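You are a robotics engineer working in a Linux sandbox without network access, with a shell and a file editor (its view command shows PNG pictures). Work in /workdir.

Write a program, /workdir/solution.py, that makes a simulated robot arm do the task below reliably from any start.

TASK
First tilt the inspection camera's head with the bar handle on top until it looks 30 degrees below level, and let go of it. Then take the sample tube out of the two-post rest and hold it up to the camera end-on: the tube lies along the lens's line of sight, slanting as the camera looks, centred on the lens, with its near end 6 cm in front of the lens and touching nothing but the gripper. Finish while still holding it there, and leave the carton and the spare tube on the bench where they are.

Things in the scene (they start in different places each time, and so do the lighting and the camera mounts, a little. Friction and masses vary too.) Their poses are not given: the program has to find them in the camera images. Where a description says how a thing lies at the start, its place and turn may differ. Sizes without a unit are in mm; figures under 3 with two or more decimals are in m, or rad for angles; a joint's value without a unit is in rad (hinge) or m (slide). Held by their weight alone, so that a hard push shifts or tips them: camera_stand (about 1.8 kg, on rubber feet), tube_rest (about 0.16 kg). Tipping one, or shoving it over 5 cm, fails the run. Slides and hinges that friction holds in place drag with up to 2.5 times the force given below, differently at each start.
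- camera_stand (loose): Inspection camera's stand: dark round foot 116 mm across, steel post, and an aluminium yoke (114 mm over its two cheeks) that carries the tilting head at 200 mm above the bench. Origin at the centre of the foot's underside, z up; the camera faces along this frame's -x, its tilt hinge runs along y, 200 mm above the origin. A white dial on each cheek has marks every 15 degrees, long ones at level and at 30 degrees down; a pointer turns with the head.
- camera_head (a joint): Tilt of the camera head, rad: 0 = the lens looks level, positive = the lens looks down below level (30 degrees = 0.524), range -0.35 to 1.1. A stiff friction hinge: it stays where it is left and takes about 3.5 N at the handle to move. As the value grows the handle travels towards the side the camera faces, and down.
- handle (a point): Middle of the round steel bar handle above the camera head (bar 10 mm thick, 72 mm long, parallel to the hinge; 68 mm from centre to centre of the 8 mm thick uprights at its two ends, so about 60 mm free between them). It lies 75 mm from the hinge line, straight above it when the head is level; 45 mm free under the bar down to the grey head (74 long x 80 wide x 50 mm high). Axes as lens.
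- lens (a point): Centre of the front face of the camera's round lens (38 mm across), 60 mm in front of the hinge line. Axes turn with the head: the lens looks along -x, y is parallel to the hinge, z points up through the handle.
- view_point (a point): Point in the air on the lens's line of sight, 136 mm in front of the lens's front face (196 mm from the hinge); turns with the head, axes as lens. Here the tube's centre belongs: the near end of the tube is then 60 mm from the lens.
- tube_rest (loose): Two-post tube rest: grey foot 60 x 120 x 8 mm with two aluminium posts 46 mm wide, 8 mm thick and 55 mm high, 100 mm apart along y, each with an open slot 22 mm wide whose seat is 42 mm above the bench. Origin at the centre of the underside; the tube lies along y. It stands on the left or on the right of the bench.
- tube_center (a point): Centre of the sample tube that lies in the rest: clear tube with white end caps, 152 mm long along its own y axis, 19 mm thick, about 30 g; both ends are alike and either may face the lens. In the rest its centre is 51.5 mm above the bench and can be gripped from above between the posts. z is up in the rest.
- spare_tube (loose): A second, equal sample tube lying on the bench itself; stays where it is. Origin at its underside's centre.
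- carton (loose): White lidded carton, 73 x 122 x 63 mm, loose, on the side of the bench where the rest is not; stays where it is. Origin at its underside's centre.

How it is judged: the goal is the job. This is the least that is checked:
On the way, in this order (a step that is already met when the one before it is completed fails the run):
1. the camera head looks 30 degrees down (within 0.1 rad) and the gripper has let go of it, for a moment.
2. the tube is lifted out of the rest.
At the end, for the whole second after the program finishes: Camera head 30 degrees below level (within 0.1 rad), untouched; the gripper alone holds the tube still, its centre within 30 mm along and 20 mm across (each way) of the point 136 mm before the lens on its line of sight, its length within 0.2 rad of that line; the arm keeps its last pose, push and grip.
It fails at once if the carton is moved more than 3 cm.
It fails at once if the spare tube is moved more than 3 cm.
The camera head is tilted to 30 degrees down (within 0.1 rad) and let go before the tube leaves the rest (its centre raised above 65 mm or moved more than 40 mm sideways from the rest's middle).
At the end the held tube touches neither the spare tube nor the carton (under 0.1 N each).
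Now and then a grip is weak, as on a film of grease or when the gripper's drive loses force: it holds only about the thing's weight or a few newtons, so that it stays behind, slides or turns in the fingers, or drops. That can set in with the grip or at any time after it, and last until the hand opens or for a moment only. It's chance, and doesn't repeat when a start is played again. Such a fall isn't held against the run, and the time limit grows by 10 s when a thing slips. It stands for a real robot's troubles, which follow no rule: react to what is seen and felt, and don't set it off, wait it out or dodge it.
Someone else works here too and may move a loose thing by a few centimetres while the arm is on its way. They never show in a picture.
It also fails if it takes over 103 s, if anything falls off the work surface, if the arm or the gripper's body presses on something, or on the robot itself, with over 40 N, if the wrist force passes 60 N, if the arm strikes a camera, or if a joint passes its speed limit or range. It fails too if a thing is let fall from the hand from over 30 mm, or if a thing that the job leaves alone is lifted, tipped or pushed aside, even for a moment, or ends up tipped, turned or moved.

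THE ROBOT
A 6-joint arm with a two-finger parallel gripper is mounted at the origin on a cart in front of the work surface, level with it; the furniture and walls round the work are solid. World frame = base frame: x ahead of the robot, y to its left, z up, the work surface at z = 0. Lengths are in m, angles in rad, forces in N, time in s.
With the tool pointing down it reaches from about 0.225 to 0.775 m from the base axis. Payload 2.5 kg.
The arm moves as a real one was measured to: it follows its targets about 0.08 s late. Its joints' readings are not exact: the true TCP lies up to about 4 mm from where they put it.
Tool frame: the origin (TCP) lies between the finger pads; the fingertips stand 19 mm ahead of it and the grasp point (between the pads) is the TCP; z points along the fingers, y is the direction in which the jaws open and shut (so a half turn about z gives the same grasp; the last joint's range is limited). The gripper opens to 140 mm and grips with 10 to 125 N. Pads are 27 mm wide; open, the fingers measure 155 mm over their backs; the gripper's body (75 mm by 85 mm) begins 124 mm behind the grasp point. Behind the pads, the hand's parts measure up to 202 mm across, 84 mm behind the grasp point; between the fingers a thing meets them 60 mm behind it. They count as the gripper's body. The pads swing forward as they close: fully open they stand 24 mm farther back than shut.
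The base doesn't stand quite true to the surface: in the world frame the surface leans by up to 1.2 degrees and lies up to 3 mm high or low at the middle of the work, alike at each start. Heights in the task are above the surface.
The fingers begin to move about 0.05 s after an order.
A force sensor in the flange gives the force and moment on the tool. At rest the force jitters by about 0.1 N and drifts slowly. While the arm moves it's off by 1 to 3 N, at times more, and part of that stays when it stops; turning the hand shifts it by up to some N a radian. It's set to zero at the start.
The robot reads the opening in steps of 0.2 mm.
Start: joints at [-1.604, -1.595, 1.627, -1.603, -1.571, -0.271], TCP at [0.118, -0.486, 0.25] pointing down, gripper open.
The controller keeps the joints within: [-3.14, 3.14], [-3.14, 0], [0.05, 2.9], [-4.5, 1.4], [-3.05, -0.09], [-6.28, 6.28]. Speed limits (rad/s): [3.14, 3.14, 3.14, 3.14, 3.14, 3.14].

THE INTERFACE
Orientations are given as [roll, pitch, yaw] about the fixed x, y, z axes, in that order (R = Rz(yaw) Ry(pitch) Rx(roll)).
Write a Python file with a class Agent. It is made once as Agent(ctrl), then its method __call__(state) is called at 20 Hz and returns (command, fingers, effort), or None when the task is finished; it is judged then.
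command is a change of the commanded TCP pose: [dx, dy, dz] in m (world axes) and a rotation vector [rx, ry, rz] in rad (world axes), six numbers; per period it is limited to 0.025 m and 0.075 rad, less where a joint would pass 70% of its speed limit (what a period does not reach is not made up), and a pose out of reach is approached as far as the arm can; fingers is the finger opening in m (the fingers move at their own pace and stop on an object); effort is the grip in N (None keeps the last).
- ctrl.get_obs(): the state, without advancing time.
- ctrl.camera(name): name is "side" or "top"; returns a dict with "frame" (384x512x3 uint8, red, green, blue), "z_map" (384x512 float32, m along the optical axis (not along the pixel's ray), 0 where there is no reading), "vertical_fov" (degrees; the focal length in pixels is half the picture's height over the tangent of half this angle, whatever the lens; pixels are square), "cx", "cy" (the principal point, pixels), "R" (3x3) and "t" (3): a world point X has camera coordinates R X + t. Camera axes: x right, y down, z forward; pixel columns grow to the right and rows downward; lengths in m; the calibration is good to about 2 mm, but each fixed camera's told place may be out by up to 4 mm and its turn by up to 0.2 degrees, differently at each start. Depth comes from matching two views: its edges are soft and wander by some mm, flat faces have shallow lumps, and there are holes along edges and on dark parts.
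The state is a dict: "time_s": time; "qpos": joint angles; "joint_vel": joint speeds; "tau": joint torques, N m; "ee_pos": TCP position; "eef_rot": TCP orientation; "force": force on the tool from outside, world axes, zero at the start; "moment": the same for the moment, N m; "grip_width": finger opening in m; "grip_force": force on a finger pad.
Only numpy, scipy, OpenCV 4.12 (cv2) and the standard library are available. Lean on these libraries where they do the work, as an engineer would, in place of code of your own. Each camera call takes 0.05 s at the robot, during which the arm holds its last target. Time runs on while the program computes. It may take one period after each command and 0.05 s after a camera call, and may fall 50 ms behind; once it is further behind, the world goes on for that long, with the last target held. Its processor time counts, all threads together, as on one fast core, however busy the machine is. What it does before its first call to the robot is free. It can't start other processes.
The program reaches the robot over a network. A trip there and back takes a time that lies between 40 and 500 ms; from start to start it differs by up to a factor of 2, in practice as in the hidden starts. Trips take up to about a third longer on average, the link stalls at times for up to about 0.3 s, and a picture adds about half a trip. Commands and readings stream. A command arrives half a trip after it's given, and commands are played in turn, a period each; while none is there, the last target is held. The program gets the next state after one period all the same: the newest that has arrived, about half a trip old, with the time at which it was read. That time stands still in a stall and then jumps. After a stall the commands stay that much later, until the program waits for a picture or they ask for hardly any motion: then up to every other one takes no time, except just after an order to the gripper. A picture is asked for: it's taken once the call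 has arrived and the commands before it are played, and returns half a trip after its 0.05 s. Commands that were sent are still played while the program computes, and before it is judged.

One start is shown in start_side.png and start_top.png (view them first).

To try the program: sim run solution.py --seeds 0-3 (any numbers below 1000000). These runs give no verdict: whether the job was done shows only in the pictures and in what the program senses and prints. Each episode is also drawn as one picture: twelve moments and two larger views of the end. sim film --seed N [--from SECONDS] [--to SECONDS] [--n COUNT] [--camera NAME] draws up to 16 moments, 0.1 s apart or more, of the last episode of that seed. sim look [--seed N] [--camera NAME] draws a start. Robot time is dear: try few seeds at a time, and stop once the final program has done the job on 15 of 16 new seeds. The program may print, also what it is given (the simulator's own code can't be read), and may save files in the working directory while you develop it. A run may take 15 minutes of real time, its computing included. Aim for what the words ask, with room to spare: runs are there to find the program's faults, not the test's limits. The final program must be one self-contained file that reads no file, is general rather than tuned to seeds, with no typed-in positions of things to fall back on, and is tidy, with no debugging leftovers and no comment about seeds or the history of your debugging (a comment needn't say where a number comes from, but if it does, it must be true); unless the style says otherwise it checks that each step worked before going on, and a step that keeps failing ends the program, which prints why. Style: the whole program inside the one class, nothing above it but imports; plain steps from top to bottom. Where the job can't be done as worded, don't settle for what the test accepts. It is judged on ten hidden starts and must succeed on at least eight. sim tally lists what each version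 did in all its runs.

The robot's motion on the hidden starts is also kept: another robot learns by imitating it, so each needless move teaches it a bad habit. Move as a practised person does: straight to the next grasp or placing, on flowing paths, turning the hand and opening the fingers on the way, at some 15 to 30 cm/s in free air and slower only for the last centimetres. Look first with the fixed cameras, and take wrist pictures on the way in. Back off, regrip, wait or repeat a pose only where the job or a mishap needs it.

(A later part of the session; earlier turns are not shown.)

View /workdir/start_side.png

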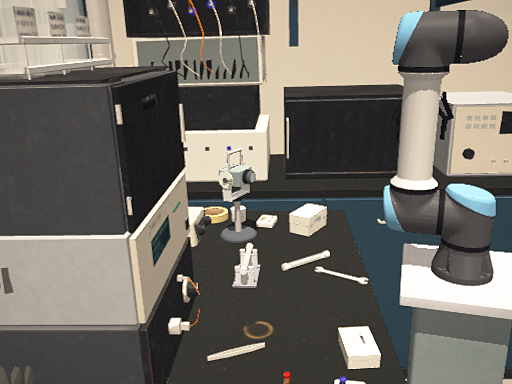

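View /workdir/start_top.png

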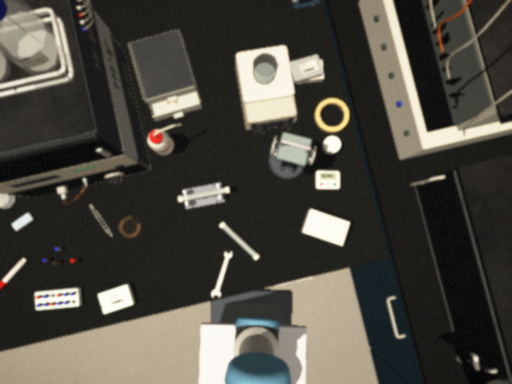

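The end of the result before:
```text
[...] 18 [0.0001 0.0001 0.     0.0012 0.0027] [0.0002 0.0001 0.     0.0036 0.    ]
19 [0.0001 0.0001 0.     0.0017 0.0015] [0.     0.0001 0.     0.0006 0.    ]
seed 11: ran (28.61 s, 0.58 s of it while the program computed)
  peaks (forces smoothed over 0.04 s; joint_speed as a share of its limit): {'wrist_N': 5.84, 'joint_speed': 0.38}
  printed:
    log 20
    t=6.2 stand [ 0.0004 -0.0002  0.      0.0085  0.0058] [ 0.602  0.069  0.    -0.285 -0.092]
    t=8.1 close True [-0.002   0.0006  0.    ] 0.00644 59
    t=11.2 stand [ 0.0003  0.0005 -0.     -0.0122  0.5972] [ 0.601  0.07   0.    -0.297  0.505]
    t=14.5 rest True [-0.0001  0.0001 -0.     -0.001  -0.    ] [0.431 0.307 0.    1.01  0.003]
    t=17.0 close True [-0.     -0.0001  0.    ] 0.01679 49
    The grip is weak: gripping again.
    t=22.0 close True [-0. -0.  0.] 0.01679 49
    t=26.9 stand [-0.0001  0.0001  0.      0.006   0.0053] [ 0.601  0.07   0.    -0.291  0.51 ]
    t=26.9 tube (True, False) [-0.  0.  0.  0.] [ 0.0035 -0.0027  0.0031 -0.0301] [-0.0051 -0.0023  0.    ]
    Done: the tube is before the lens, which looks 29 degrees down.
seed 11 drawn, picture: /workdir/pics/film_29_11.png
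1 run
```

```bash
cd /workdir; sed -n 1,530p solution.py | head -c 29000; awk 'length>120{print FILENAME": "NR": "length}' solution.py
```

```bash
cd /workdir; tail -c +29001 solution.py; awk 'length>120{print NR": "length}' solution.py
```

```text
import cv2
import numpy as np
from scipy.spatial import cKDTree
from scipy.spatial.transform import Rotation


class Agent:
    """Tilts the inspection camera 30 degrees down, then holds the sample tube end-on before its lens."""

    PERIOD = 0.05
    UP = np.array([0.0, 0.0, 1.0])
    GOAL_TILT = np.radians(30)
    FLEX = 0.05  # rad by which the head stays behind the hand, as the fingers give
    HINGE_HEIGHT, HANDLE_RADIUS, VIEW_DISTANCE = 0.200, 0.075, 0.196
    SEAT_HEIGHT, TUBE_RADIUS, BAR_THICKNESS, FINGERTIP = 0.0515, 0.0095, 0.010, 0.019

    # Shapes, in mm: (centre, half sizes, axis of a cylinder or None for a box, index of the frame it is fixed in).
    STAND = [((0, 0, 7), (57, 57, 4), 2, 0),                                        # foot
             ((0, 0, 70), (10, 10, 59), 2, 0),                                      # post
             ((0, 0, 139), (15, 54, 3), None, 0),                                   # yoke
             ((0, 51, 168), (15, 3, 32), None, 0), ((0, -51, 168), (15, 3, 32), None, 0),
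             ((0, 55, 200), (26, 1, 26), 1, 0), ((0, -55, 200), (26, 1, 26), 1, 0),  # dials
             ((0, 57, 200), (8, 1, 8), 1, 0), ((0, -57, 200), (8, 1, 8), 1, 0),
             ((0, 0, 0), (36, 39, 25), None, 1),                                    # head
             ((-43, 0, 0), (6, 22, 22), 0, 1), ((-55, 0, 0), (5, 19, 19), 0, 1),    # lens
             ((0, 34, 48), (4, 4, 24), 2, 1), ((0, -34, 48), (4, 4, 24), 2, 1),     # handle
             ((0, 0, 75), (5, 36, 5), 1, 1)]
    TUBE = [((0, 0, 0), (8.5, 62, 8.5), 1, 1),
            ((0, 69, 0), (9.5, 7, 9.5), 1, 1), ((0, -69, 0), (9.5, 7, 9.5), 1, 1)]
    REST = [((0, 0, 4), (30, 60, 4), None, 0),
            ((0, 50, 31.5), (23, 4, 23.5), None, 0), ((0, -50, 31.5), (23, 4, 23.5), None, 0)]
    # The shut hand's bulk in the tool frame, in mm: (centre, half sizes) of boxes.
    HAND = [((0, 0, -25), (17, 22, 48)), ((0, 0, -105), (22, 62, 40)), ((0, 0, -250), (45, 45, 126))]

    def __init__(self, ctrl):
        self.ctrl = ctrl
        self.rng = np.random.default_rng(0)
        self.camera_shift = {"top": np.zeros(3), "side": np.zeros(3)}
        self.fingers, self.effort = 0.14, 40.0
        self.steps = self.job()

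    def __call__(self, state):
        self.state = state
        try:
            return next(self.steps, None)
        except RuntimeError as reason:
            print("Giving up:", reason)
            return None

    # ---------------------------------------------------------------- the job

    def job(self):
        self.pose = self.measured_pose()
        self.survey()
        yield from self.tilt_head()
        held = yield from self.take_from_rest(self.backed_off(self.pose, 0.14))
        for _ in range(3):
            if held and (yield from self.present_tube()):
                return
            held = yield from self.retrieve_tube()
        if not (held and (yield from self.present_tube())):
            raise RuntimeError("the tube will not stay in the fingers")

    def survey(self):
        top, side = self.look("top"), self.look("side")
        self.find_bench(top, side)
        self.find_stand(top, side)
        self.find_tall_things(top)
        if not self.find_rest(top):
            raise RuntimeError("no tube is to be seen in a rest")
        self.first_top, self.seated_match = top, np.inf
        # Later side pictures are read against this one, so that the side camera's own errors cancel.
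        self.stand_bias = self.fit(self.STAND, self.stand_frames, [side], self.stand,
                                   (0.002, 0.002, 0, 0.02, 0))[0] - self.stand
        self.rest_bias = self.fit(self.REST + self.TUBE, self.rest_frames, [side], self.rest,
                                  (0.003, 0.006, 0, 0.02, 0))[0] - self.rest

    def tilt_head(self):
        """Turns the head by its handle and lets go. The wide opening leaves room for a stand that was shifted."""
        self.fingers = 0.11
        grasp = self.handle_pose()
        above = grasp[:3, 3] + 0.11 * self.UP
        yield from self.move(grasp, via=[(self.pose[:3, 3] + 3 * above) / 4, above, above])
        self.track_stand([self.look("side")], [self.stand[4]])
        for _ in range(4):
            before = self.stand[4]
            if not self.is_at(self.handle_pose(), 0.003, 0.06):
                yield from self.move(self.handle_pose(), speed=0.15)
            held, offset = yield from self.close(self.BAR_THICKNESS, 60.0)
            if held:
                yield from self.turn_head(offset)
            yield from self.release(0.07)
            self.track_stand([self.look("side")], np.linspace(before, self.GOAL_TILT, 3))
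            if abs(self.stand[4] - self.GOAL_TILT) < 0.05:
                return
            print(f"The head is at {self.stand[4]:.2f} rad: taking the handle again.")
        raise RuntimeError("the camera head will not come to 30 degrees")

    def turn_head(self, offset):
        """Carries the handle round the hinge. `offset` is how far from the hand's middle the bar was felt."""
        turn = self.GOAL_TILT - self.stand[4]
        turn += np.copysign(self.FLEX, turn)
        hinge = self.stand_frames(self.stand)[0, 1]
        grip = np.linalg.inv(hinge) @ self.pose
        for share in self.progress(0.5 + abs(turn) / 0.55):
            yield self.command(self.frame(offset * min(3 * share, 1)) @ hinge
                               @ self.frame(turn=(0, -turn * share, 0)) @ grip)
        if np.linalg.norm(offset) < 0.012:  # not a shifted stand but an error of calibration, most of which holds everywhere
            for place in (self.stand, self.rest, self.first_top["eye"], *self.camera_shift.values()):
                place[:2] += 0.7 * offset[:2]

    def take_from_rest(self, way_out):
        """Hovers over the rest to see whether it was shifted, then grips the tube. Returns whether it is held."""
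        self.fingers = 0.06
        above = self.backed_off(self.tube_grasp(self.rest_frames(self.rest)[0, 1]), 0.055)
        yield from self.move(above, via=[way_out[:3, 3], self.backed_off(above, 0.12)[:3, 3]])
        if not self.track_rest(self.look("side")):
            return False
        tube = self.rest_frames(self.rest)[0, 1]
        grasp = self.tube_grasp(tube)
        over = self.backed_off(grasp, 0.05)[:3, 3]
        yield from self.move(grasp, via=[over, over], speed=0.13)
        return (yield from self.grip_tube(tube))

    def grip_tube(self, tube):
        """Shuts the fingers on the tube, a second time if the grip is weak. Returns whether it is held."""
        local = np.linalg.inv(self.pose) @ tube
        turn = -np.arctan(local[2, 1] / local[0, 1])
        self.in_hand = np.array([local[0, 3] / np.cos(turn), 0, local[2, 3] + local[0, 3] * np.tan(turn), turn])
        held, _ = yield from self.close(2 * self.TUBE_RADIUS, 50.0)
        if self.is_empty():
            self.seated_match = np.inf  # the side camera is not to be trusted on the tube's place
            return False
        return held or (yield from self.regrip())

    def regrip(self):
        print("The grip is weak: gripping again.")
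        self.fingers = 0.05
        for _ in range(30):
            yield self.command(self.pose)
            if self.state["grip_width"] > 0.045:
                break
        held, _ = yield from self.close(2 * self.TUBE_RADIUS, 50.0)
        return held

    def present_tube(self):
        """Lifts the tube to the lens and checks it there. Returns False if it has to be taken anew."""
        taken, slips, arrived = self.pose, 0, False
        for _ in range(6):
            if self.is_awkward():
                break
            here, goal = self.pose[:3, 3], self.view_pose()
            lift = max(0.16 - self.height(here), 0) * self.UP
            via = [] if arrived else [here + 0.75 * lift, here + lift, self.backed_off(goal, 0.08)[:3, 3]]
            arrived = yield from self.move(goal, via, turn_from=0.15, brake_if=self.is_loose)
            views = [self.look("top"), self.look("side")] if arrived else [self.look("side")]
            if self.is_empty():
                print("The tube has slipped out of the fingers.")
                return False
            if self.is_loose():
                if arrived or np.linalg.norm(self.pose[:2, 3] - taken[:2, 3]) > 0.03:
                    break
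                yield from self.move(taken, via=[np.r_[taken[:2, 3], self.pose[2, 3]]] * 2, speed=0.1)
                if not (yield from self.regrip()):
                    return False
            if not arrived:
                continue
            self.track_stand(views, [self.stand[4]])
            if abs(self.stand[4] - self.GOAL_TILT) > 0.1:
                raise RuntimeError("the camera head has left its 30 degrees")
            seen, slipped = self.track_tube(views)
            slips += slipped
            if not seen or slips > 1:
                break
            if slipped:
                print("The tube has shifted in the fingers: gripping harder.")
                self.effort = 100.0
            elif self.is_at(self.view_pose(), 0.010, 0.08):
                print(f"Done: the tube is before the lens, which looks {np.degrees(self.stand[4]):.0f} degrees down.")
                return True
        print("The tube does not sit well in the fingers: setting it down.")
        yield from self.set_down()
        return False

    def set_down(self):
        """Lays the tube on the nearest bare patch of bench that leaves room to grip it again."""
        here = self.pose[:3, 3]
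        upright = self.upright_pose(here)
        things = np.r_[self.things(self.first_top), self.tall_things]
        spots = here[:2] + self.grid(0.24, 0.02)[:, :2]
        spots = spots[self.in_reach(spots) & (np.hypot(*spots.T) > 0.35) & (np.hypot(*(spots - self.stand[:2]).T) > 0.2)]
        line = np.outer(self.in_hand[0] + np.array([-0.06, 0, 0.06]), upright[:2, 0])
        room = cKDTree(things[:, :2]).query(spots[:, None] + line)[0].min(axis=1)
        spot = spots[np.argmax(np.minimum(room, 0.08) - 0.05 * np.linalg.norm(spots - here[:2], axis=1))]
        hand = upright @ self.frame(turn=(0, -np.clip(self.in_hand[3], -0.55, 0.55), 0))
        hand[:3, 3] = self.on_bench(np.array([[*spot, self.FINGERTIP + 0.01, 0]]))[0, :3, 3]
        above = hand[:3, 3] + 0.11 * self.UP
        lifted = self.backed_off(self.pose, max(0.16 - self.height(here), 0))[:3, 3]
        self.effort = 25.0  # lets a tube that hangs askew turn flat on the bench
        yield from self.move(hand, via=[lifted, lifted, above, above], speed=0.18, brake_if=self.is_empty)

    def retrieve_tube(self):
        """Finds the tube again and grips it. Returns whether it is held."""
        yield from self.release(0.045)
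        if self.tube_match(self.look("side")) > 0.65 * self.seated_match:
            return (yield from self.take_from_rest(self.backed_off(self.pose, 0.04)))
        here = self.pose[:3, 3]
        bearing = np.arctan2(here[1], here[0]) - 0.9  # far enough round to be out of both cameras' way
        aside = self.upright_pose((0.36 * np.cos(bearing), 0.36 * np.sin(bearing), 0.2))
        yield from self.move(aside, via=[self.backed_off(self.pose, 0.15)[:3, 3]])
        top = self.look("top")
        if self.find_rest(top):
            return (yield from self.take_from_rest(self.pose))
        side = self.look("side")
        self.track_stand([top, side], [self.stand[4]])
        self.find_tall_things(top)
        tube = self.find_loose_tube(top, side)
        grasp = self.loose_grasp(tube, top)
        above = self.backed_off(grasp, 0.12)[:3, 3]
        yield from self.move(grasp, via=[above, above, above], speed=0.2)
        return (yield from self.grip_tube(tube))

    # ---------------------------------------------------------------- hand poses

    @staticmethod
    def frame(place=(0, 0, 0), turn=(0, 0, 0)):
        """Homogeneous transform(s) from place(s) and rotation vector(s)."""
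        place, turn = np.broadcast_arrays(np.asarray(place, float), np.asarray(turn, float))
        T = np.zeros(place.shape[:-1] + (4, 4))
        T[..., :3, :3], T[..., :3, 3], T[..., 3, 3] = Rotation.from_rotvec(turn.copy()).as_matrix(), place, 1
        return T

    def backed_off(self, pose, distance):
        return pose @ self.frame((0, 0, -distance))

    def hand_pose(self, place, jaws, fingers):
        """Tool pose with the given jaw and finger directions; of its two half turns, the nearer one."""
        jaws = jaws * (1 if jaws @ self.pose[:3, 1] >= 0 else -1)
        pose = self.frame(place)
        pose[:3, :3] = np.c_[np.cross(jaws, fingers), jaws, fingers]
        return pose

    def upright_pose(self, place):
        jaws = self.pose[:3, 1] * (1, 1, 0)
        return self.hand_pose(place, jaws / np.linalg.norm(jaws), -self.UP)

    def handle_pose(self):
        """Jaws across the bar, fingers along the uprights, but never leaning away from the robot."""
        head = self.stand_frames(self.stand)[0, 1]
        axes = head @ self.frame(turn=(0, min(self.stand[4], 0), 0))
        return self.hand_pose(head[:3, 3] + self.HANDLE_RADIUS * head[:3, 2], axes[:3, 0], -axes[:3, 2])

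    def tube_grasp(self, tube):
        """Grasp at the tube's middle, leaning about the tube no more than tall things nearby demand."""
        leaning = [tube @ self.frame(turn=(0, lean, 0)) for lean in (0, 0.15, -0.15, 0.3, -0.3, 0.45, -0.45, 0.6, -0.6)]
        grasp = max((self.hand_pose(tube[:3, 3], axes[:3, 0], -axes[:3, 2]) for axes in leaning),
                    key=lambda pose: min(self.clearance(pose), 0.02))
        if self.clearance(grasp) < -0.01:
            raise RuntimeError("there is no room for the hand over the rest")
        return grasp

    def loose_grasp(self, tube, top):
        """The most central, upright grasp that leaves room for hand and fingers, with the tips just off the bench."""
        beside = (self.things(top) - tube[:3, 3]) @ tube[:3, :3]
        beside = beside[(np.abs(np.abs(beside[:, 0]) - 0.028) < 0.012) & (beside[:, 2] > -0.025), 1]
        options = []
        for along in (0, 0.015, -0.015, 0.03, -0.03, 0.045, -0.045):
            for slant in (0, 0.3, -0.3, 0.55, -0.55):
                axes = tube @ self.frame((0, along, 0), (slant, 0, 0))
                grasp = self.hand_pose(axes[:3, 3], axes[:3, 0], -axes[:3, 2])
                tips = self.height(grasp[:3, 3] + self.FINGERTIP * grasp[:3, 2]) - 0.014 * abs(grasp[2, 0])
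                grasp = self.backed_off(grasp, max(0.005 - tips, 0) / -grasp[2, 2])
                crowding = np.sum(np.abs(beside - along) < 0.02) // 4
                cost = 1000 * max(0.005 - self.clearance(grasp), 0) + 2 * crowding + 10 * abs(slant) + 30 * abs(along)
                options.append((cost, grasp))
        grasp = min(options, key=lambda option: option[0])[1]
        if self.clearance(grasp) < -0.01:
            raise RuntimeError("there is no room for the hand over the fallen tube")
        return grasp

    def clearance(self, pose):
        """Gap between tall things and the hand and wrist, ignoring a few stray depth readings."""
        local = (self.tall_things - pose[:3, 3]) @ pose[:3, :3]
        local = local[(local[:, 2] < 0) & (local[:, 2] > -0.48)]
        radius = np.interp(-local[:, 2], (0, 0.08, 0.15, 0.25), (0.04, 0.085, 0.085, 0.065))
        gaps = np.hypot(local[:, 0], local[:, 1]) - radius
        return np.sort(np.r_[gaps, np.ones(4)])[3]

    def view_pose(self):
        """Hand pose that puts the tube, as it lies in the fingers, on the lens's line of sight."""
        head = self.stand_frames(self.stand)[0, 1]
        hand = self.hand_pose(head[:3, 3] - self.VIEW_DISTANCE * head[:3, 0], head[:3, 1], -head[:3, 2])
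        held = self.held_frames(self.in_hand)[0, 1] @ self.frame(turn=-np.pi / 2 * self.UP)
        return hand @ np.linalg.inv(held) @ self.pose

    def is_awkward(self):
        """Whether the tube sits so far askew that the hand would hide it, or the wrist fold up against the arm."""
        wrist = self.backed_off(self.view_pose(), 0.325)
        return abs(self.in_hand[0]) > 0.04 or abs(self.in_hand[3]) > 0.25 or np.hypot(*wrist[:2, 3]) < 0.19

    def is_at(self, pose, distance, angle):
        gap = np.linalg.inv(self.pose) @ pose
        return np.linalg.norm(gap[:3, 3]) < distance and Rotation.from_matrix(gap[:3, :3]).magnitude() < angle

    # ---------------------------------------------------------------- motion

    def measured_pose(self):
        return self.frame(self.state["ee_pos"], Rotation.from_euler("xyz", self.state["eef_rot"]).as_rotvec())

    def command(self, pose):
        turn = Rotation.from_matrix(pose[:3, :3] @ self.pose[:3, :3].T).as_rotvec()
        change = np.r_[pose[:3, 3] - self.pose[:3, 3], turn]
        self.pose = pose
        return change, self.fingers, self.effort

    def progress(self, duration):
        """Share of a move that is done after each period: speed up, cruise, and slow down more gently."""
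        time = (np.arange(int(np.ceil(duration / self.PERIOD))) + 0.5) * self.PERIOD
        speed = np.sin(np.pi / 2 * np.minimum(np.minimum(time / 0.4, time[::-1] / 0.6), 1)) ** 2
        return np.cumsum(speed) / speed.sum()

    def move(self, goal, via=(), speed=0.27, turn_from=0.0, brake_if=None):
        """One flowing move along the Bezier curve shaped by `via`. Returns False if it had to brake on the way."""
        start = self.pose
        curve = np.array([start[:3, 3], *via, goal[:3, 3]])[:, None]
        s = np.linspace(0, 1, 200)[:, None]
        while len(curve) > 1:
            curve = (1 - s) * curve[:-1] + s * curve[1:]
        arc = np.r_[0, np.cumsum(np.linalg.norm(np.diff(curve[0], axis=0), axis=1))]
        turn = Rotation.from_matrix(goal[:3, :3] @ start[:3, :3].T).as_rotvec()
        shares = list(self.progress(0.5 + max(arc[-1] / speed, np.linalg.norm(turn) / (1 - turn_from) / 0.8)))
        done, braking = 0.0, False
        while shares:
            if brake_if and not braking and brake_if():
                braking = True
                shares = list(np.minimum(done + (shares[0] - done) * np.cumsum(np.linspace(0.9, 0.1, 6)), 1))
            done = shares.pop(0)
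            turned = np.clip((done - turn_from) / (1 - turn_from), 0, 1)
            pose = self.frame(turn=turn * turned * turned * (3 - 2 * turned)) @ start
            pose[:3, 3] = [np.interp(done * arc[-1], arc, line) for line in curve[0].T]
            yield self.command(pose)
        return not braking

    def close(self, thickness, effort):
        """Shuts the fingers, gently at the end. Returns whether they hold the thing firmly, and where it stood
        from the hand's middle, judged by the opening at which the first pad met it."""
        self.effort, gentle = effort, thickness + 0.024
        free, offset, still = self.state, None, self.state
        for _ in range(70):
            self.fingers = max(self.fingers - 0.012, gentle) if self.fingers > gentle else max(self.fingers - 0.002, 0)
            yield self.command(self.pose)
            now = self.state
            if offset is None:
                push = (now["moment"] - free["moment"]) @ self.pose[:3, 0]
                if now["grip_width"] > gentle + 0.012 or (abs(push) < 0.15 and now["grip_force"] < 5):
                    free = now
                else:
                    gap = ((free["grip_width"] + now["grip_width"]) / 2 - thickness - 0.001) / 2
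                    offset = -np.sign(push) * np.clip(gap, 0, 0.015) * self.pose[:3, 1]
            if abs(now["grip_width"] - still["grip_width"]) > 0.0005 or (now["grip_width"] > gentle - 0.004 and now["grip_force"] < 5):
                still = now
            elif now["time_s"] - still["time_s"] > (0.04 if now["grip_force"] > 0.8 * effort else 0.4):
                break
        self.fingers = 0.0
        held = 0.35 * thickness < now["grip_width"] < thickness + 0.01 and now["grip_force"] > 0.3 * effort
        return held, np.zeros(3) if offset is None else offset

    def release(self, opening):
        self.fingers = opening
        for _ in range(5):
            yield self.command(self.pose)

    def is_empty(self):
        return self.state["grip_width"] < 0.008

    def is_loose(self):
        return self.is_empty() or self.state["grip_force"] < 12

    # ---------------------------------------------------------------- finding things

    def find_bench(self, top, side):
        """The bench's plane z = a x + b y + c, from both depth maps."""
        planes = []
        for view in (top, side):
            points = self.cloud(view)[::2, ::2].reshape(-1, 3)
            points = points[self.in_reach(points) & (np.abs(points[:, 2]) < 0.03)]
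            rows, near = np.c_[points[:, :2], np.ones(len(points))], np.ones(len(points), bool)
            for limit in (0.012, 0.008, 0.006, 0.006):
                plane = np.linalg.lstsq(rows[near], points[near, 2], rcond=None)[0]
                near = np.abs(rows @ plane - points[:, 2]) < limit
            planes.append(plane)
        self.plane = np.mean(planes, axis=0)
        # Depth has a bias of some mm, while the bench is known to lie within 3 mm of z = 0 at its middle.
        level = rows[near].mean(axis=0) @ self.plane
        self.plane[2] += np.clip(0.5 * level, -0.003, 0.003) - level
        self.bench_turn = self.frame(turn=(self.plane[1], -self.plane[0], 0))

    def find_tall_things(self, top):
        """Points of what the hand could run into, leaving out the arm itself."""
        points, hand = self.cloud(top).reshape(-1, 3), self.pose[:2, 3]
        points = points[self.height(points) > 0.09][::2]
        on_arm = np.outer(np.clip(points[:, :2] @ hand / (hand @ hand), 0, 1), hand)
        self.tall_things = points[np.linalg.norm(points[:, :2] - on_arm, axis=1) > 0.21]

    def find_stand(self, top, side):
        """Finds the stand from above, reads its tilt from the side, and makes the two cameras agree on it."""
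        shape = self.STAND, self.stand_frames
        points = self.cloud(top)[::2, ::2].reshape(-1, 3)
        places = points[self.in_reach(points) & (np.abs(self.height(points) - 0.24) < 0.04)] * (1, 1, 0)
        stand, _ = self.search(*shape, [top], places, np.arange(-0.9, 0.91, 0.15), [0], (0.004, 0.004, 0, 0.06, 0.1))
        seen, _ = self.search(*shape, [side], stand[:3] + self.grid(0.008, 0.004)[:, [0, 2, 1]], [stand[3]],
                              np.arange(-0.3, 0.41, 0.1), (0.003, 0, 0.003, 0.02, 0.05))
        self.stand, top_match = self.fit(*shape, [top], np.r_[stand[:4], seen[4]], (0.002, 0.002, 0, 0.02, 0))
        seen[1] = self.stand[1]
        seen, side_match = self.fit(*shape, [side], seen, (0.002, 0, 0.002, 0.02, 0.02))
        if min(top_match, side_match) < 0.15:
            raise RuntimeError("the camera stand is not to be seen")
        self.camera_shift["top"][0] = (seen[0] - self.stand[0]) / 2
        self.stand[0] += self.camera_shift["top"][0]
        self.stand[4] = seen[4]
        self.camera_shift["side"] = self.stand[:3] - seen[:3]
        top["eye"] += self.camera_shift["top"]
        side["eye"] += self.camera_shift["side"]

    def find_rest(self, top):
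        """Looks for the rest with the tube in it: a narrow, bright ridge a few centimetres above the bench."""
        points = self.cloud(top)
        height = self.height(points)
        filled = np.where(np.isnan(height), 0.06, height).astype(np.float32)
        ridge = cv2.morphologyEx(filled, cv2.MORPH_TOPHAT, cv2.getStructuringElement(cv2.MORPH_ELLIPSE, (13, 13)))
        places = points[self.in_reach(points) & top["bright"] & (ridge > 0.028) & (height < 0.085)] * (1, 1, 0)
        rest, match = self.search(self.REST + self.TUBE, self.rest_frames, [top], places,
                                  np.arange(-1.5, 1.6, 0.15), [0], (0.004, 0.004, 0, 0.06, 0.005))
        if match < 0.22:
            return False
        tube = self.rest_frames(rest)[0, 1]
        column, row = np.rint(self.project(top, tube[:3, 3] + np.outer(np.linspace(-0.03, 0.03, 15), tube[:3, 1]))).T
        if np.median(filled[row.astype(int), column.astype(int)]) < 0.03:
            return False
        self.rest = rest
        return True

    def find_loose_tube(self, top, side):
        """Frame of the fallen tube: the one that is new since the first picture and is not the spare."""
        shape, yaws = (self.TUBE, self.loose_frames), np.arange(-1.5, 1.6, 0.1)
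        spread = (0.003, 0.003, 0, 0.04, 0)
        places = self.things(self.first_top)
        places = places[self.in_reach(places) & (self.height(places) < 0.03)][::4]
        spare, first = self.search(*shape, [self.first_top], places * (1, 1, 0) + (0, 0, self.TUBE_RADIUS), yaws, [0], spread)
        if self.fit(*shape, [top], spare, spread)[1] < 0.7 * first:
            spare, _ = self.search(*shape, [top], spare[:3] + self.grid(0.048, 0.004),
                                   spare[3] + np.arange(-0.3, 0.31, 0.1), [0], spread)
        points = self.cloud(top)
        from_spare = (points - spare[:3]) @ self.loose_frames(spare)[0, 1, :3, :3]
        is_spare = (np.abs(from_spare[..., 0]) < 0.012) & (np.abs(from_spare[..., 1]) < 0.085)
        on_rest = np.linalg.norm(points[..., :2] - self.rest[:2], axis=2) < 0.07
        places = points[top["bright"] & (~self.first_top["bright"] | on_rest) & ~is_spare
                        & self.in_reach(points) & (self.height(points) < 0.09)]
        places[:, 2] = np.maximum(self.height(places) - 0.005, self.TUBE_RADIUS)
        tube, match = self.search(*shape, [top], places, yaws, [0], spread)
        if match < 0.25:
            raise RuntimeError("the fallen tube is not to be seen within reach")
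        lying = self.fit(*shape, [top, side], np.r_[tube[:2], self.TUBE_RADIUS, tube[3], 0], spread)
        propped = self.search(*shape, [top, side], tube[:3] + self.grid(0.024, 0.004)[:, [2, 2, 0]], [tube[3]],
                              np.arange(-0.5, 0.51, 0.1), (0.003, 0.003, 0.003, 0.02, 0.04))
        is_propped = propped[0][2] > 0.016 and propped[1] > 1.1 * lying[1]
        return self.loose_frames((propped if is_propped else lying)[0])[0, 1]

    def track_stand(self, views, tilts):
        bias = self.stand_bias / len(views)
        seen, match = self.search(self.STAND, self.stand_frames, views, self.stand[:3] + self.grid(0.055, 0.005),
                                  self.stand[3] + np.array([-0.2, 0, 0.2]), tilts, (0.003, 0.005, 0, 0.07, 0.06))
        if match < 0.15:
            raise RuntimeError("the camera stand is no longer to be seen")
        self.stand = seen - bias

    def track_rest(self, side):
        seen, match = self.search(self.REST + self.TUBE, self.rest_frames, [side], self.rest[:3] + self.grid(0.06, 0.005),
                                  self.rest[3] + np.arange(-0.3, 0.31, 0.15), [self.rest[4]], (0.003, 0.005, 0, 0.06, 0))
        if match < 0.18:
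            return False
        self.rest = seen - self.rest_bias
        self.seated_match = self.tube_match(side)
        return True

    def tube_match(self, side):
        """How well the side picture shows a tube where it last lay in the rest."""
        return self.fit(self.TUBE, self.rest_frames, [side], self.rest + self.rest_bias, (0.001, 0.001, 0, 0.01, 0.001))[1]

    def track_tube(self, views):
        """Measures how the tube lies in the fingers. Returns whether it was seen, and whether it has slipped."""
        shape, spread = (self.TUBE, self.held_frames), (0.004, 0.003, 0.004, 0.04)
        views, before = [self.without_hand(view) for view in views], self.in_hand
        grips = self.grid(0.06, 0.004)[:, [0, 2, 1]]
        grips = grips[np.abs(grips[:, 2] + 0.01) < 0.027]
        near = self.fit(*shape, views, before, spread)
        far = self.search(*shape, views, grips, np.arange(-1.2, 1.21, 0.1), [0], spread)
        self.in_hand, match = far if far[1] > 1.15 * near[1] and abs(far[0][1]) < 0.015 else near
        change = np.abs(self.in_hand - before)
        return match > 0.05, bool(max(change[0], change[2]) > 0.010 or change[3] > 0.08)

    def things(self, top):
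        """Points of everything that is not bare bench."""
        points = self.cloud(top)
        return points[np.isfinite(points[..., 2]) & (top["bright"] | (np.abs(self.height(points)) > 0.025))]

    @staticmethod
    def grid(reach, step):
        line = np.arange(-reach, reach + step / 2, step)
        return np.array([(a, b, 0) for a in line for b in line])

    def in_reach(self, points):
        distance = np.hypot(points[..., 0], points[..., 1])
        return (distance > 0.26) & (distance < 0.78) & (points[..., 0] > 0.15)

    def height(self, points):
        return points[..., 2] - points[..., :2] @ self.plane[:2] - self.plane[2]

    def on_bench(self, poses):
        T = self.bench_turn @ self.frame(turn=poses[:, 3:4] * self.UP)
        T[:, :3, 3] = poses[:, :3]
        T[:, 2, 3] += poses[:, :2] @ solution.py: 108: 125
solution.py: 191: 121
solution.py: 360: 135
solution.py: 449: 126
solution.py: 478: 122
solution.py: 479: 121
solution.py: 488: 123
solution.py: 544: 137
```

```text
self.plane[:2] + self.plane[2]
        return T

    def stand_frames(self, poses):
        """(x, y, height, yaw, tilt) -> frames of the stand and of its head."""
        poses = np.atleast_2d(poses)
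        base = self.on_bench(poses)
        return np.stack([base, base @ self.frame((0, 0, self.HINGE_HEIGHT), poses[:, 4:] * (0, -1, 0))], axis=1)

    def rest_frames(self, poses):
        """(x, y, height, yaw, the tube's shift along its length) -> frames of the rest and of the tube in it."""
        poses = np.atleast_2d(poses)
        base = self.on_bench(poses)
        return np.stack([base, base @ self.frame(poses[:, 4:] * (0, 1, 0) + self.SEAT_HEIGHT * self.UP)], axis=1)

    def loose_frames(self, poses):
        """(x, y, height, yaw, pitch) -> frames of the tube's place and of the tube."""
        poses = np.atleast_2d(poses)
        base = self.on_bench(poses)
        return np.stack([base, base @ self.frame(turn=poses[:, 4:] * (1, 0, 0))], axis=1)

    def held_frames(self, poses):
        """(slide along the tube, y and z of the grip in the hand, turn between the pads) -> frames of the hand and of the tube in it."""
        poses = np.atleast_2d(poses)
        grip = self.pose @ self.frame(poses[:, :3] * (0, 1, 1), poses[:, 3:] * (0, 1, 0))
        tube = grip @ self.frame(poses[:, :3] * (1, 0, 0), np.pi / 2 * self.UP)
        return np.stack([np.broadcast_to(self.pose, tube.shape), tube], axis=1)

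    # ---------------------------------------------------------------- matching shapes to pictures

    def look(self, name):
        """Takes a picture, for which the arm comes to rest."""
        shot = self.ctrl.camera(name)
        self.state = self.ctrl.get_obs()
        if np.abs(self.state["joint_vel"]).max() < 0.02 and not self.is_at(self.measured_pose(), 0.003, 0.02):
            self.pose = self.measured_pose()  # the controller cut a command short
        focal = shot["frame"].shape[0] / 2 / np.tan(np.radians(shot["vertical_fov"]) / 2)
        image = np.sqrt(shot["frame"].astype(np.float32) / 255)
        smooth = cv2.GaussianBlur(image, (0, 0), 0.6)
        gx, gy = cv2.Sobel(smooth, -1, 1, 0, scale=1 / 8), cv2.Sobel(smooth, -1, 0, 1, scale=1 / 8)
        # Colour structure tensor, levelled so that faint edges count nearly as much as strong ones.
        tensor = cv2.merge([cv2.transform(term, np.ones((1, 3))) for term in (gx * gx, 2 * gx * gy, gy * gy)])
        tensor /= ((np.sqrt(tensor[..., 0] + tensor[..., 2]) + 0.08) ** 2)[..., None]
        brightness = image.mean(axis=2)
        clues = cv2.merge([*cv2.split(tensor), np.clip((0.62 - brightness) / 0.1, 0, 1)])  # the tensor, and darkness
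        lens = np.array([[focal, 0, shot["cx"]], [0, focal, shot["cy"]], [0, 0, 1]])
        return {"bright": brightness > 0.62, "depth": shot["z_map"], "to_pixels": lens @ shot["R"],
                "eye": -shot["R"].T @ shot["t"] + self.camera_shift[name],
                "clues": [clues] + [cv2.GaussianBlur(clues, (0, 0), blur) for blur in (1, 2)]}

    def without_hand(self, view):
        """The view with no clues, for or against, where the hand is."""
        keep = np.ones(view["depth"].shape, np.float32)
        signs = np.array([(x, y, z) for x in (-1, 1) for y in (-1, 1) for z in (-1, 1)])
        for centre, half in self.HAND:
            corners = (centre + signs * half) / 1000 @ self.pose[:3, :3].T + self.pose[:3, 3]
            cv2.fillConvexPoly(keep, cv2.convexHull(np.rint(self.project(view, corners)).astype(np.int32)), 0)
        return {**view, "clues": [clues * keep[..., None] for clues in view["clues"]]}

    def cloud(self, view):
        """World point of each pixel; NaN where there is no depth."""
        row, column = np.indices(view["depth"].shape)
        rays = np.dstack([column, row, np.ones_like(row)]) @ np.linalg.inv(view["to_pixels"]).T
        return view["eye"] + rays * np.where(view["depth"] > 0, view["depth"], np.nan)[..., None]

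    def project(self, view, points):
        pixels = (points - view["eye"]) @ view["to_pixels"].T
        return pixels[..., :2] / pixels[..., 2:]

    def outline(self, parts, frames, view, step=0.006):
        """Points on the parts' visible edges, and the weights that pick out image edges running the same way."""
        axes, lines = np.eye(3), []
        for centre, half, axis, body in parts:
            centre, half = np.array(centre) / 1000, np.array(half) / 1000
            if axis is None:
                straight = [(k, (a * axes[k - 1] + b * axes[k - 2]) * half)
                            for k in range(3) for a in (-1, 1) for b in (-1, 1)]
            else:
                radius = half[axis - 1]
                flank = np.cross(axes[axis], (view["eye"] - frames[body, :3, 3]) @ frames[body, :3, :3] - centre)
                straight = [(axis, side * radius * flank / np.linalg.norm(flank)) for side in (-1, 1)]
                angle = np.linspace(0, 2 * np.pi, max(8, int(2 * np.pi * radius / step)), endpoint=False)[:, None]
                ring = np.cos(angle) * axes[axis - 1] + np.sin(angle) * axes[axis - 2]
                lines += [(centre + radius * ring + end * half * axes[axis], np.cross(ring, axes[axis]), body)
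                          for end in (-1, 1)]
            for k, offset in straight:
                count = max(1, round(2 * half[k] / step))
                along = (2 * np.arange(count)[:, None] + 1) / count - 1
                lines.append((centre + offset + along * half * axes[k], np.tile(axes[k], (count, 1)), body))
        points, tangents = (np.concatenate([line[k] for line in lines]) for k in (0, 1))
        bodies = np.concatenate([np.full(len(line[0]), line[2]) for line in lines])
        turns = frames[bodies, :3, :3]
        world = np.einsum("nij,nj->ni", turns, points) + frames[bodies, :3, 3]
        ahead = world + 0.001 * np.einsum("nij,nj->ni", turns, tangents)
        du, dv = (self.project(view, ahead) - self.project(view, world)).T
        length = np.hypot(du, dv) + 1e-9
        facing = ~self.hidden(parts, frames, view, world)
        across, along = np.c_[dv * dv, -du * dv, du * du], np.c_[du * du, du * dv, dv * dv]
        weights = np.c_[(across - 0.4 * along) / length[:, None] / length[facing].sum(), np.zeros(len(length))]
        points, bodies, weights = points[facing], bodies[facing], weights[facing]
        if parts is self.TUBE:  # its outline alone says little, so darkness along its middle counts against it
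            points = np.r_[points, np.outer(np.linspace(-0.07, 0.07, 20), axes[1])]
            bodies, weights = np.r_[bodies, [1] * 20], np.r_[weights, [(0, 0, 0, -0.04)] * 20]
        slots = np.zeros((len(points), len(frames), 4), np.float32)
        slots[np.arange(len(points)), bodies] = np.c_[points, np.ones(len(points))]
        return slots.reshape(len(points), -1), weights.ravel().astype(np.float32)

    def hidden(self, parts, frames, view, points):
        """Which points have one of the parts between them and the camera."""
        hidden = np.zeros(len(points), bool)
        for centre, half, axis, body in parts:
            origin = (points - frames[body, :3, 3]) @ frames[body, :3, :3] - np.array(centre) / 1000
            ray = (view["eye"] - points) @ frames[body, :3, :3] + 1e-9
            half = np.array(half) / 1000 - 0.0003
            crossings = np.array([(-half - origin) / ray, (half - origin) / ray])
            enter, leave = crossings.min(axis=0).max(axis=1), crossings.max(axis=0).min(axis=1)
            if axis is not None:
                origin, ray = np.delete(origin, axis, 1), np.delete(ray, axis, 1)
                a, b, c = (ray * ray).sum(1), (origin * ray).sum(1), (origin * origin).sum(1) - half[axis - 1] ** 2
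                root = np.sqrt(np.maximum(b * b - a * c, 0))
                enter, leave = np.maximum(enter, (-b - root) / a), np.minimum(leave, (-b + root) / a)
            hidden |= (leave > enter) & (leave > 0)
        return hidden

    def match(self, view, outline, frames, blur):
        """How well the outline lies on the picture's edges, for each of many sets of frames."""
        slots, weights = outline
        camera = view["to_pixels"] @ np.c_[np.eye(3), -view["eye"]]
        rows = (camera @ frames).astype(np.float32).transpose(0, 2, 1, 3).reshape(3 * len(frames), -1)
        u, v, w = (rows @ slots.T).reshape(len(frames), 3, -1).transpose(1, 0, 2)
        return cv2.remap(view["clues"][blur], u / w, v / w, cv2.INTER_LINEAR).reshape(len(frames), -1) @ weights

    def fit(self, parts, frames, views, pose, spread):
        """Refines a pose by the cross-entropy method, from blurred edges to sharp ones. Returns it with its match
        in the view that bears it out least."""
        covariance = np.diag(np.square(spread))
        for turn, blur in enumerate((2, 2, 1, 1, 1, 0, 0, 0, 0)):
            if turn % 5 == 0:
                outlines = [self.outline(parts, frames(pose)[0], view) for view in views]
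            poses = self.rng.multivariate_normal(pose, covariance, 200)
            tried = frames(poses)
            matches = np.array([self.match(view, edge, tried, blur) for view, edge in zip(views, outlines)])
            best = poses[np.argsort(-matches.sum(axis=0))[:16]]
            pose, covariance = best.mean(axis=0), 0.25 * covariance + np.cov(best.T)
        return pose, float(matches.min(axis=0).max())

    def search(self, parts, frames, views, places, yaws, joints, spread):
        """Tries a thing at every place, yaw and joint value, and refines the most promising poses."""
        if len(places) == 0:
            return np.zeros(len(spread)), 0.0
        found = []
        for yaw in yaws:
            for joint in joints:
                poses = np.c_[places, np.tile((yaw, joint), (len(places), 1))][:, :len(spread)]
                tried, middle = frames(poses), frames(np.median(poses, axis=0))[0]
                matches = sum(self.match(view, self.outline(parts, middle, view, 0.012), tried, 1) for view in views)
                found.append((matches.max(), poses[matches.argmax()]))
        found.sort(key=lambda item: -item[0])
        return max((self.fit(parts, frames, views, pose, spread) for _, pose in found[:2]), key=lambda fit: fit[1])
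108: 125
191: 121
360: 135
449: 126
478: 122
479: 121
488: 123
544: 137
```

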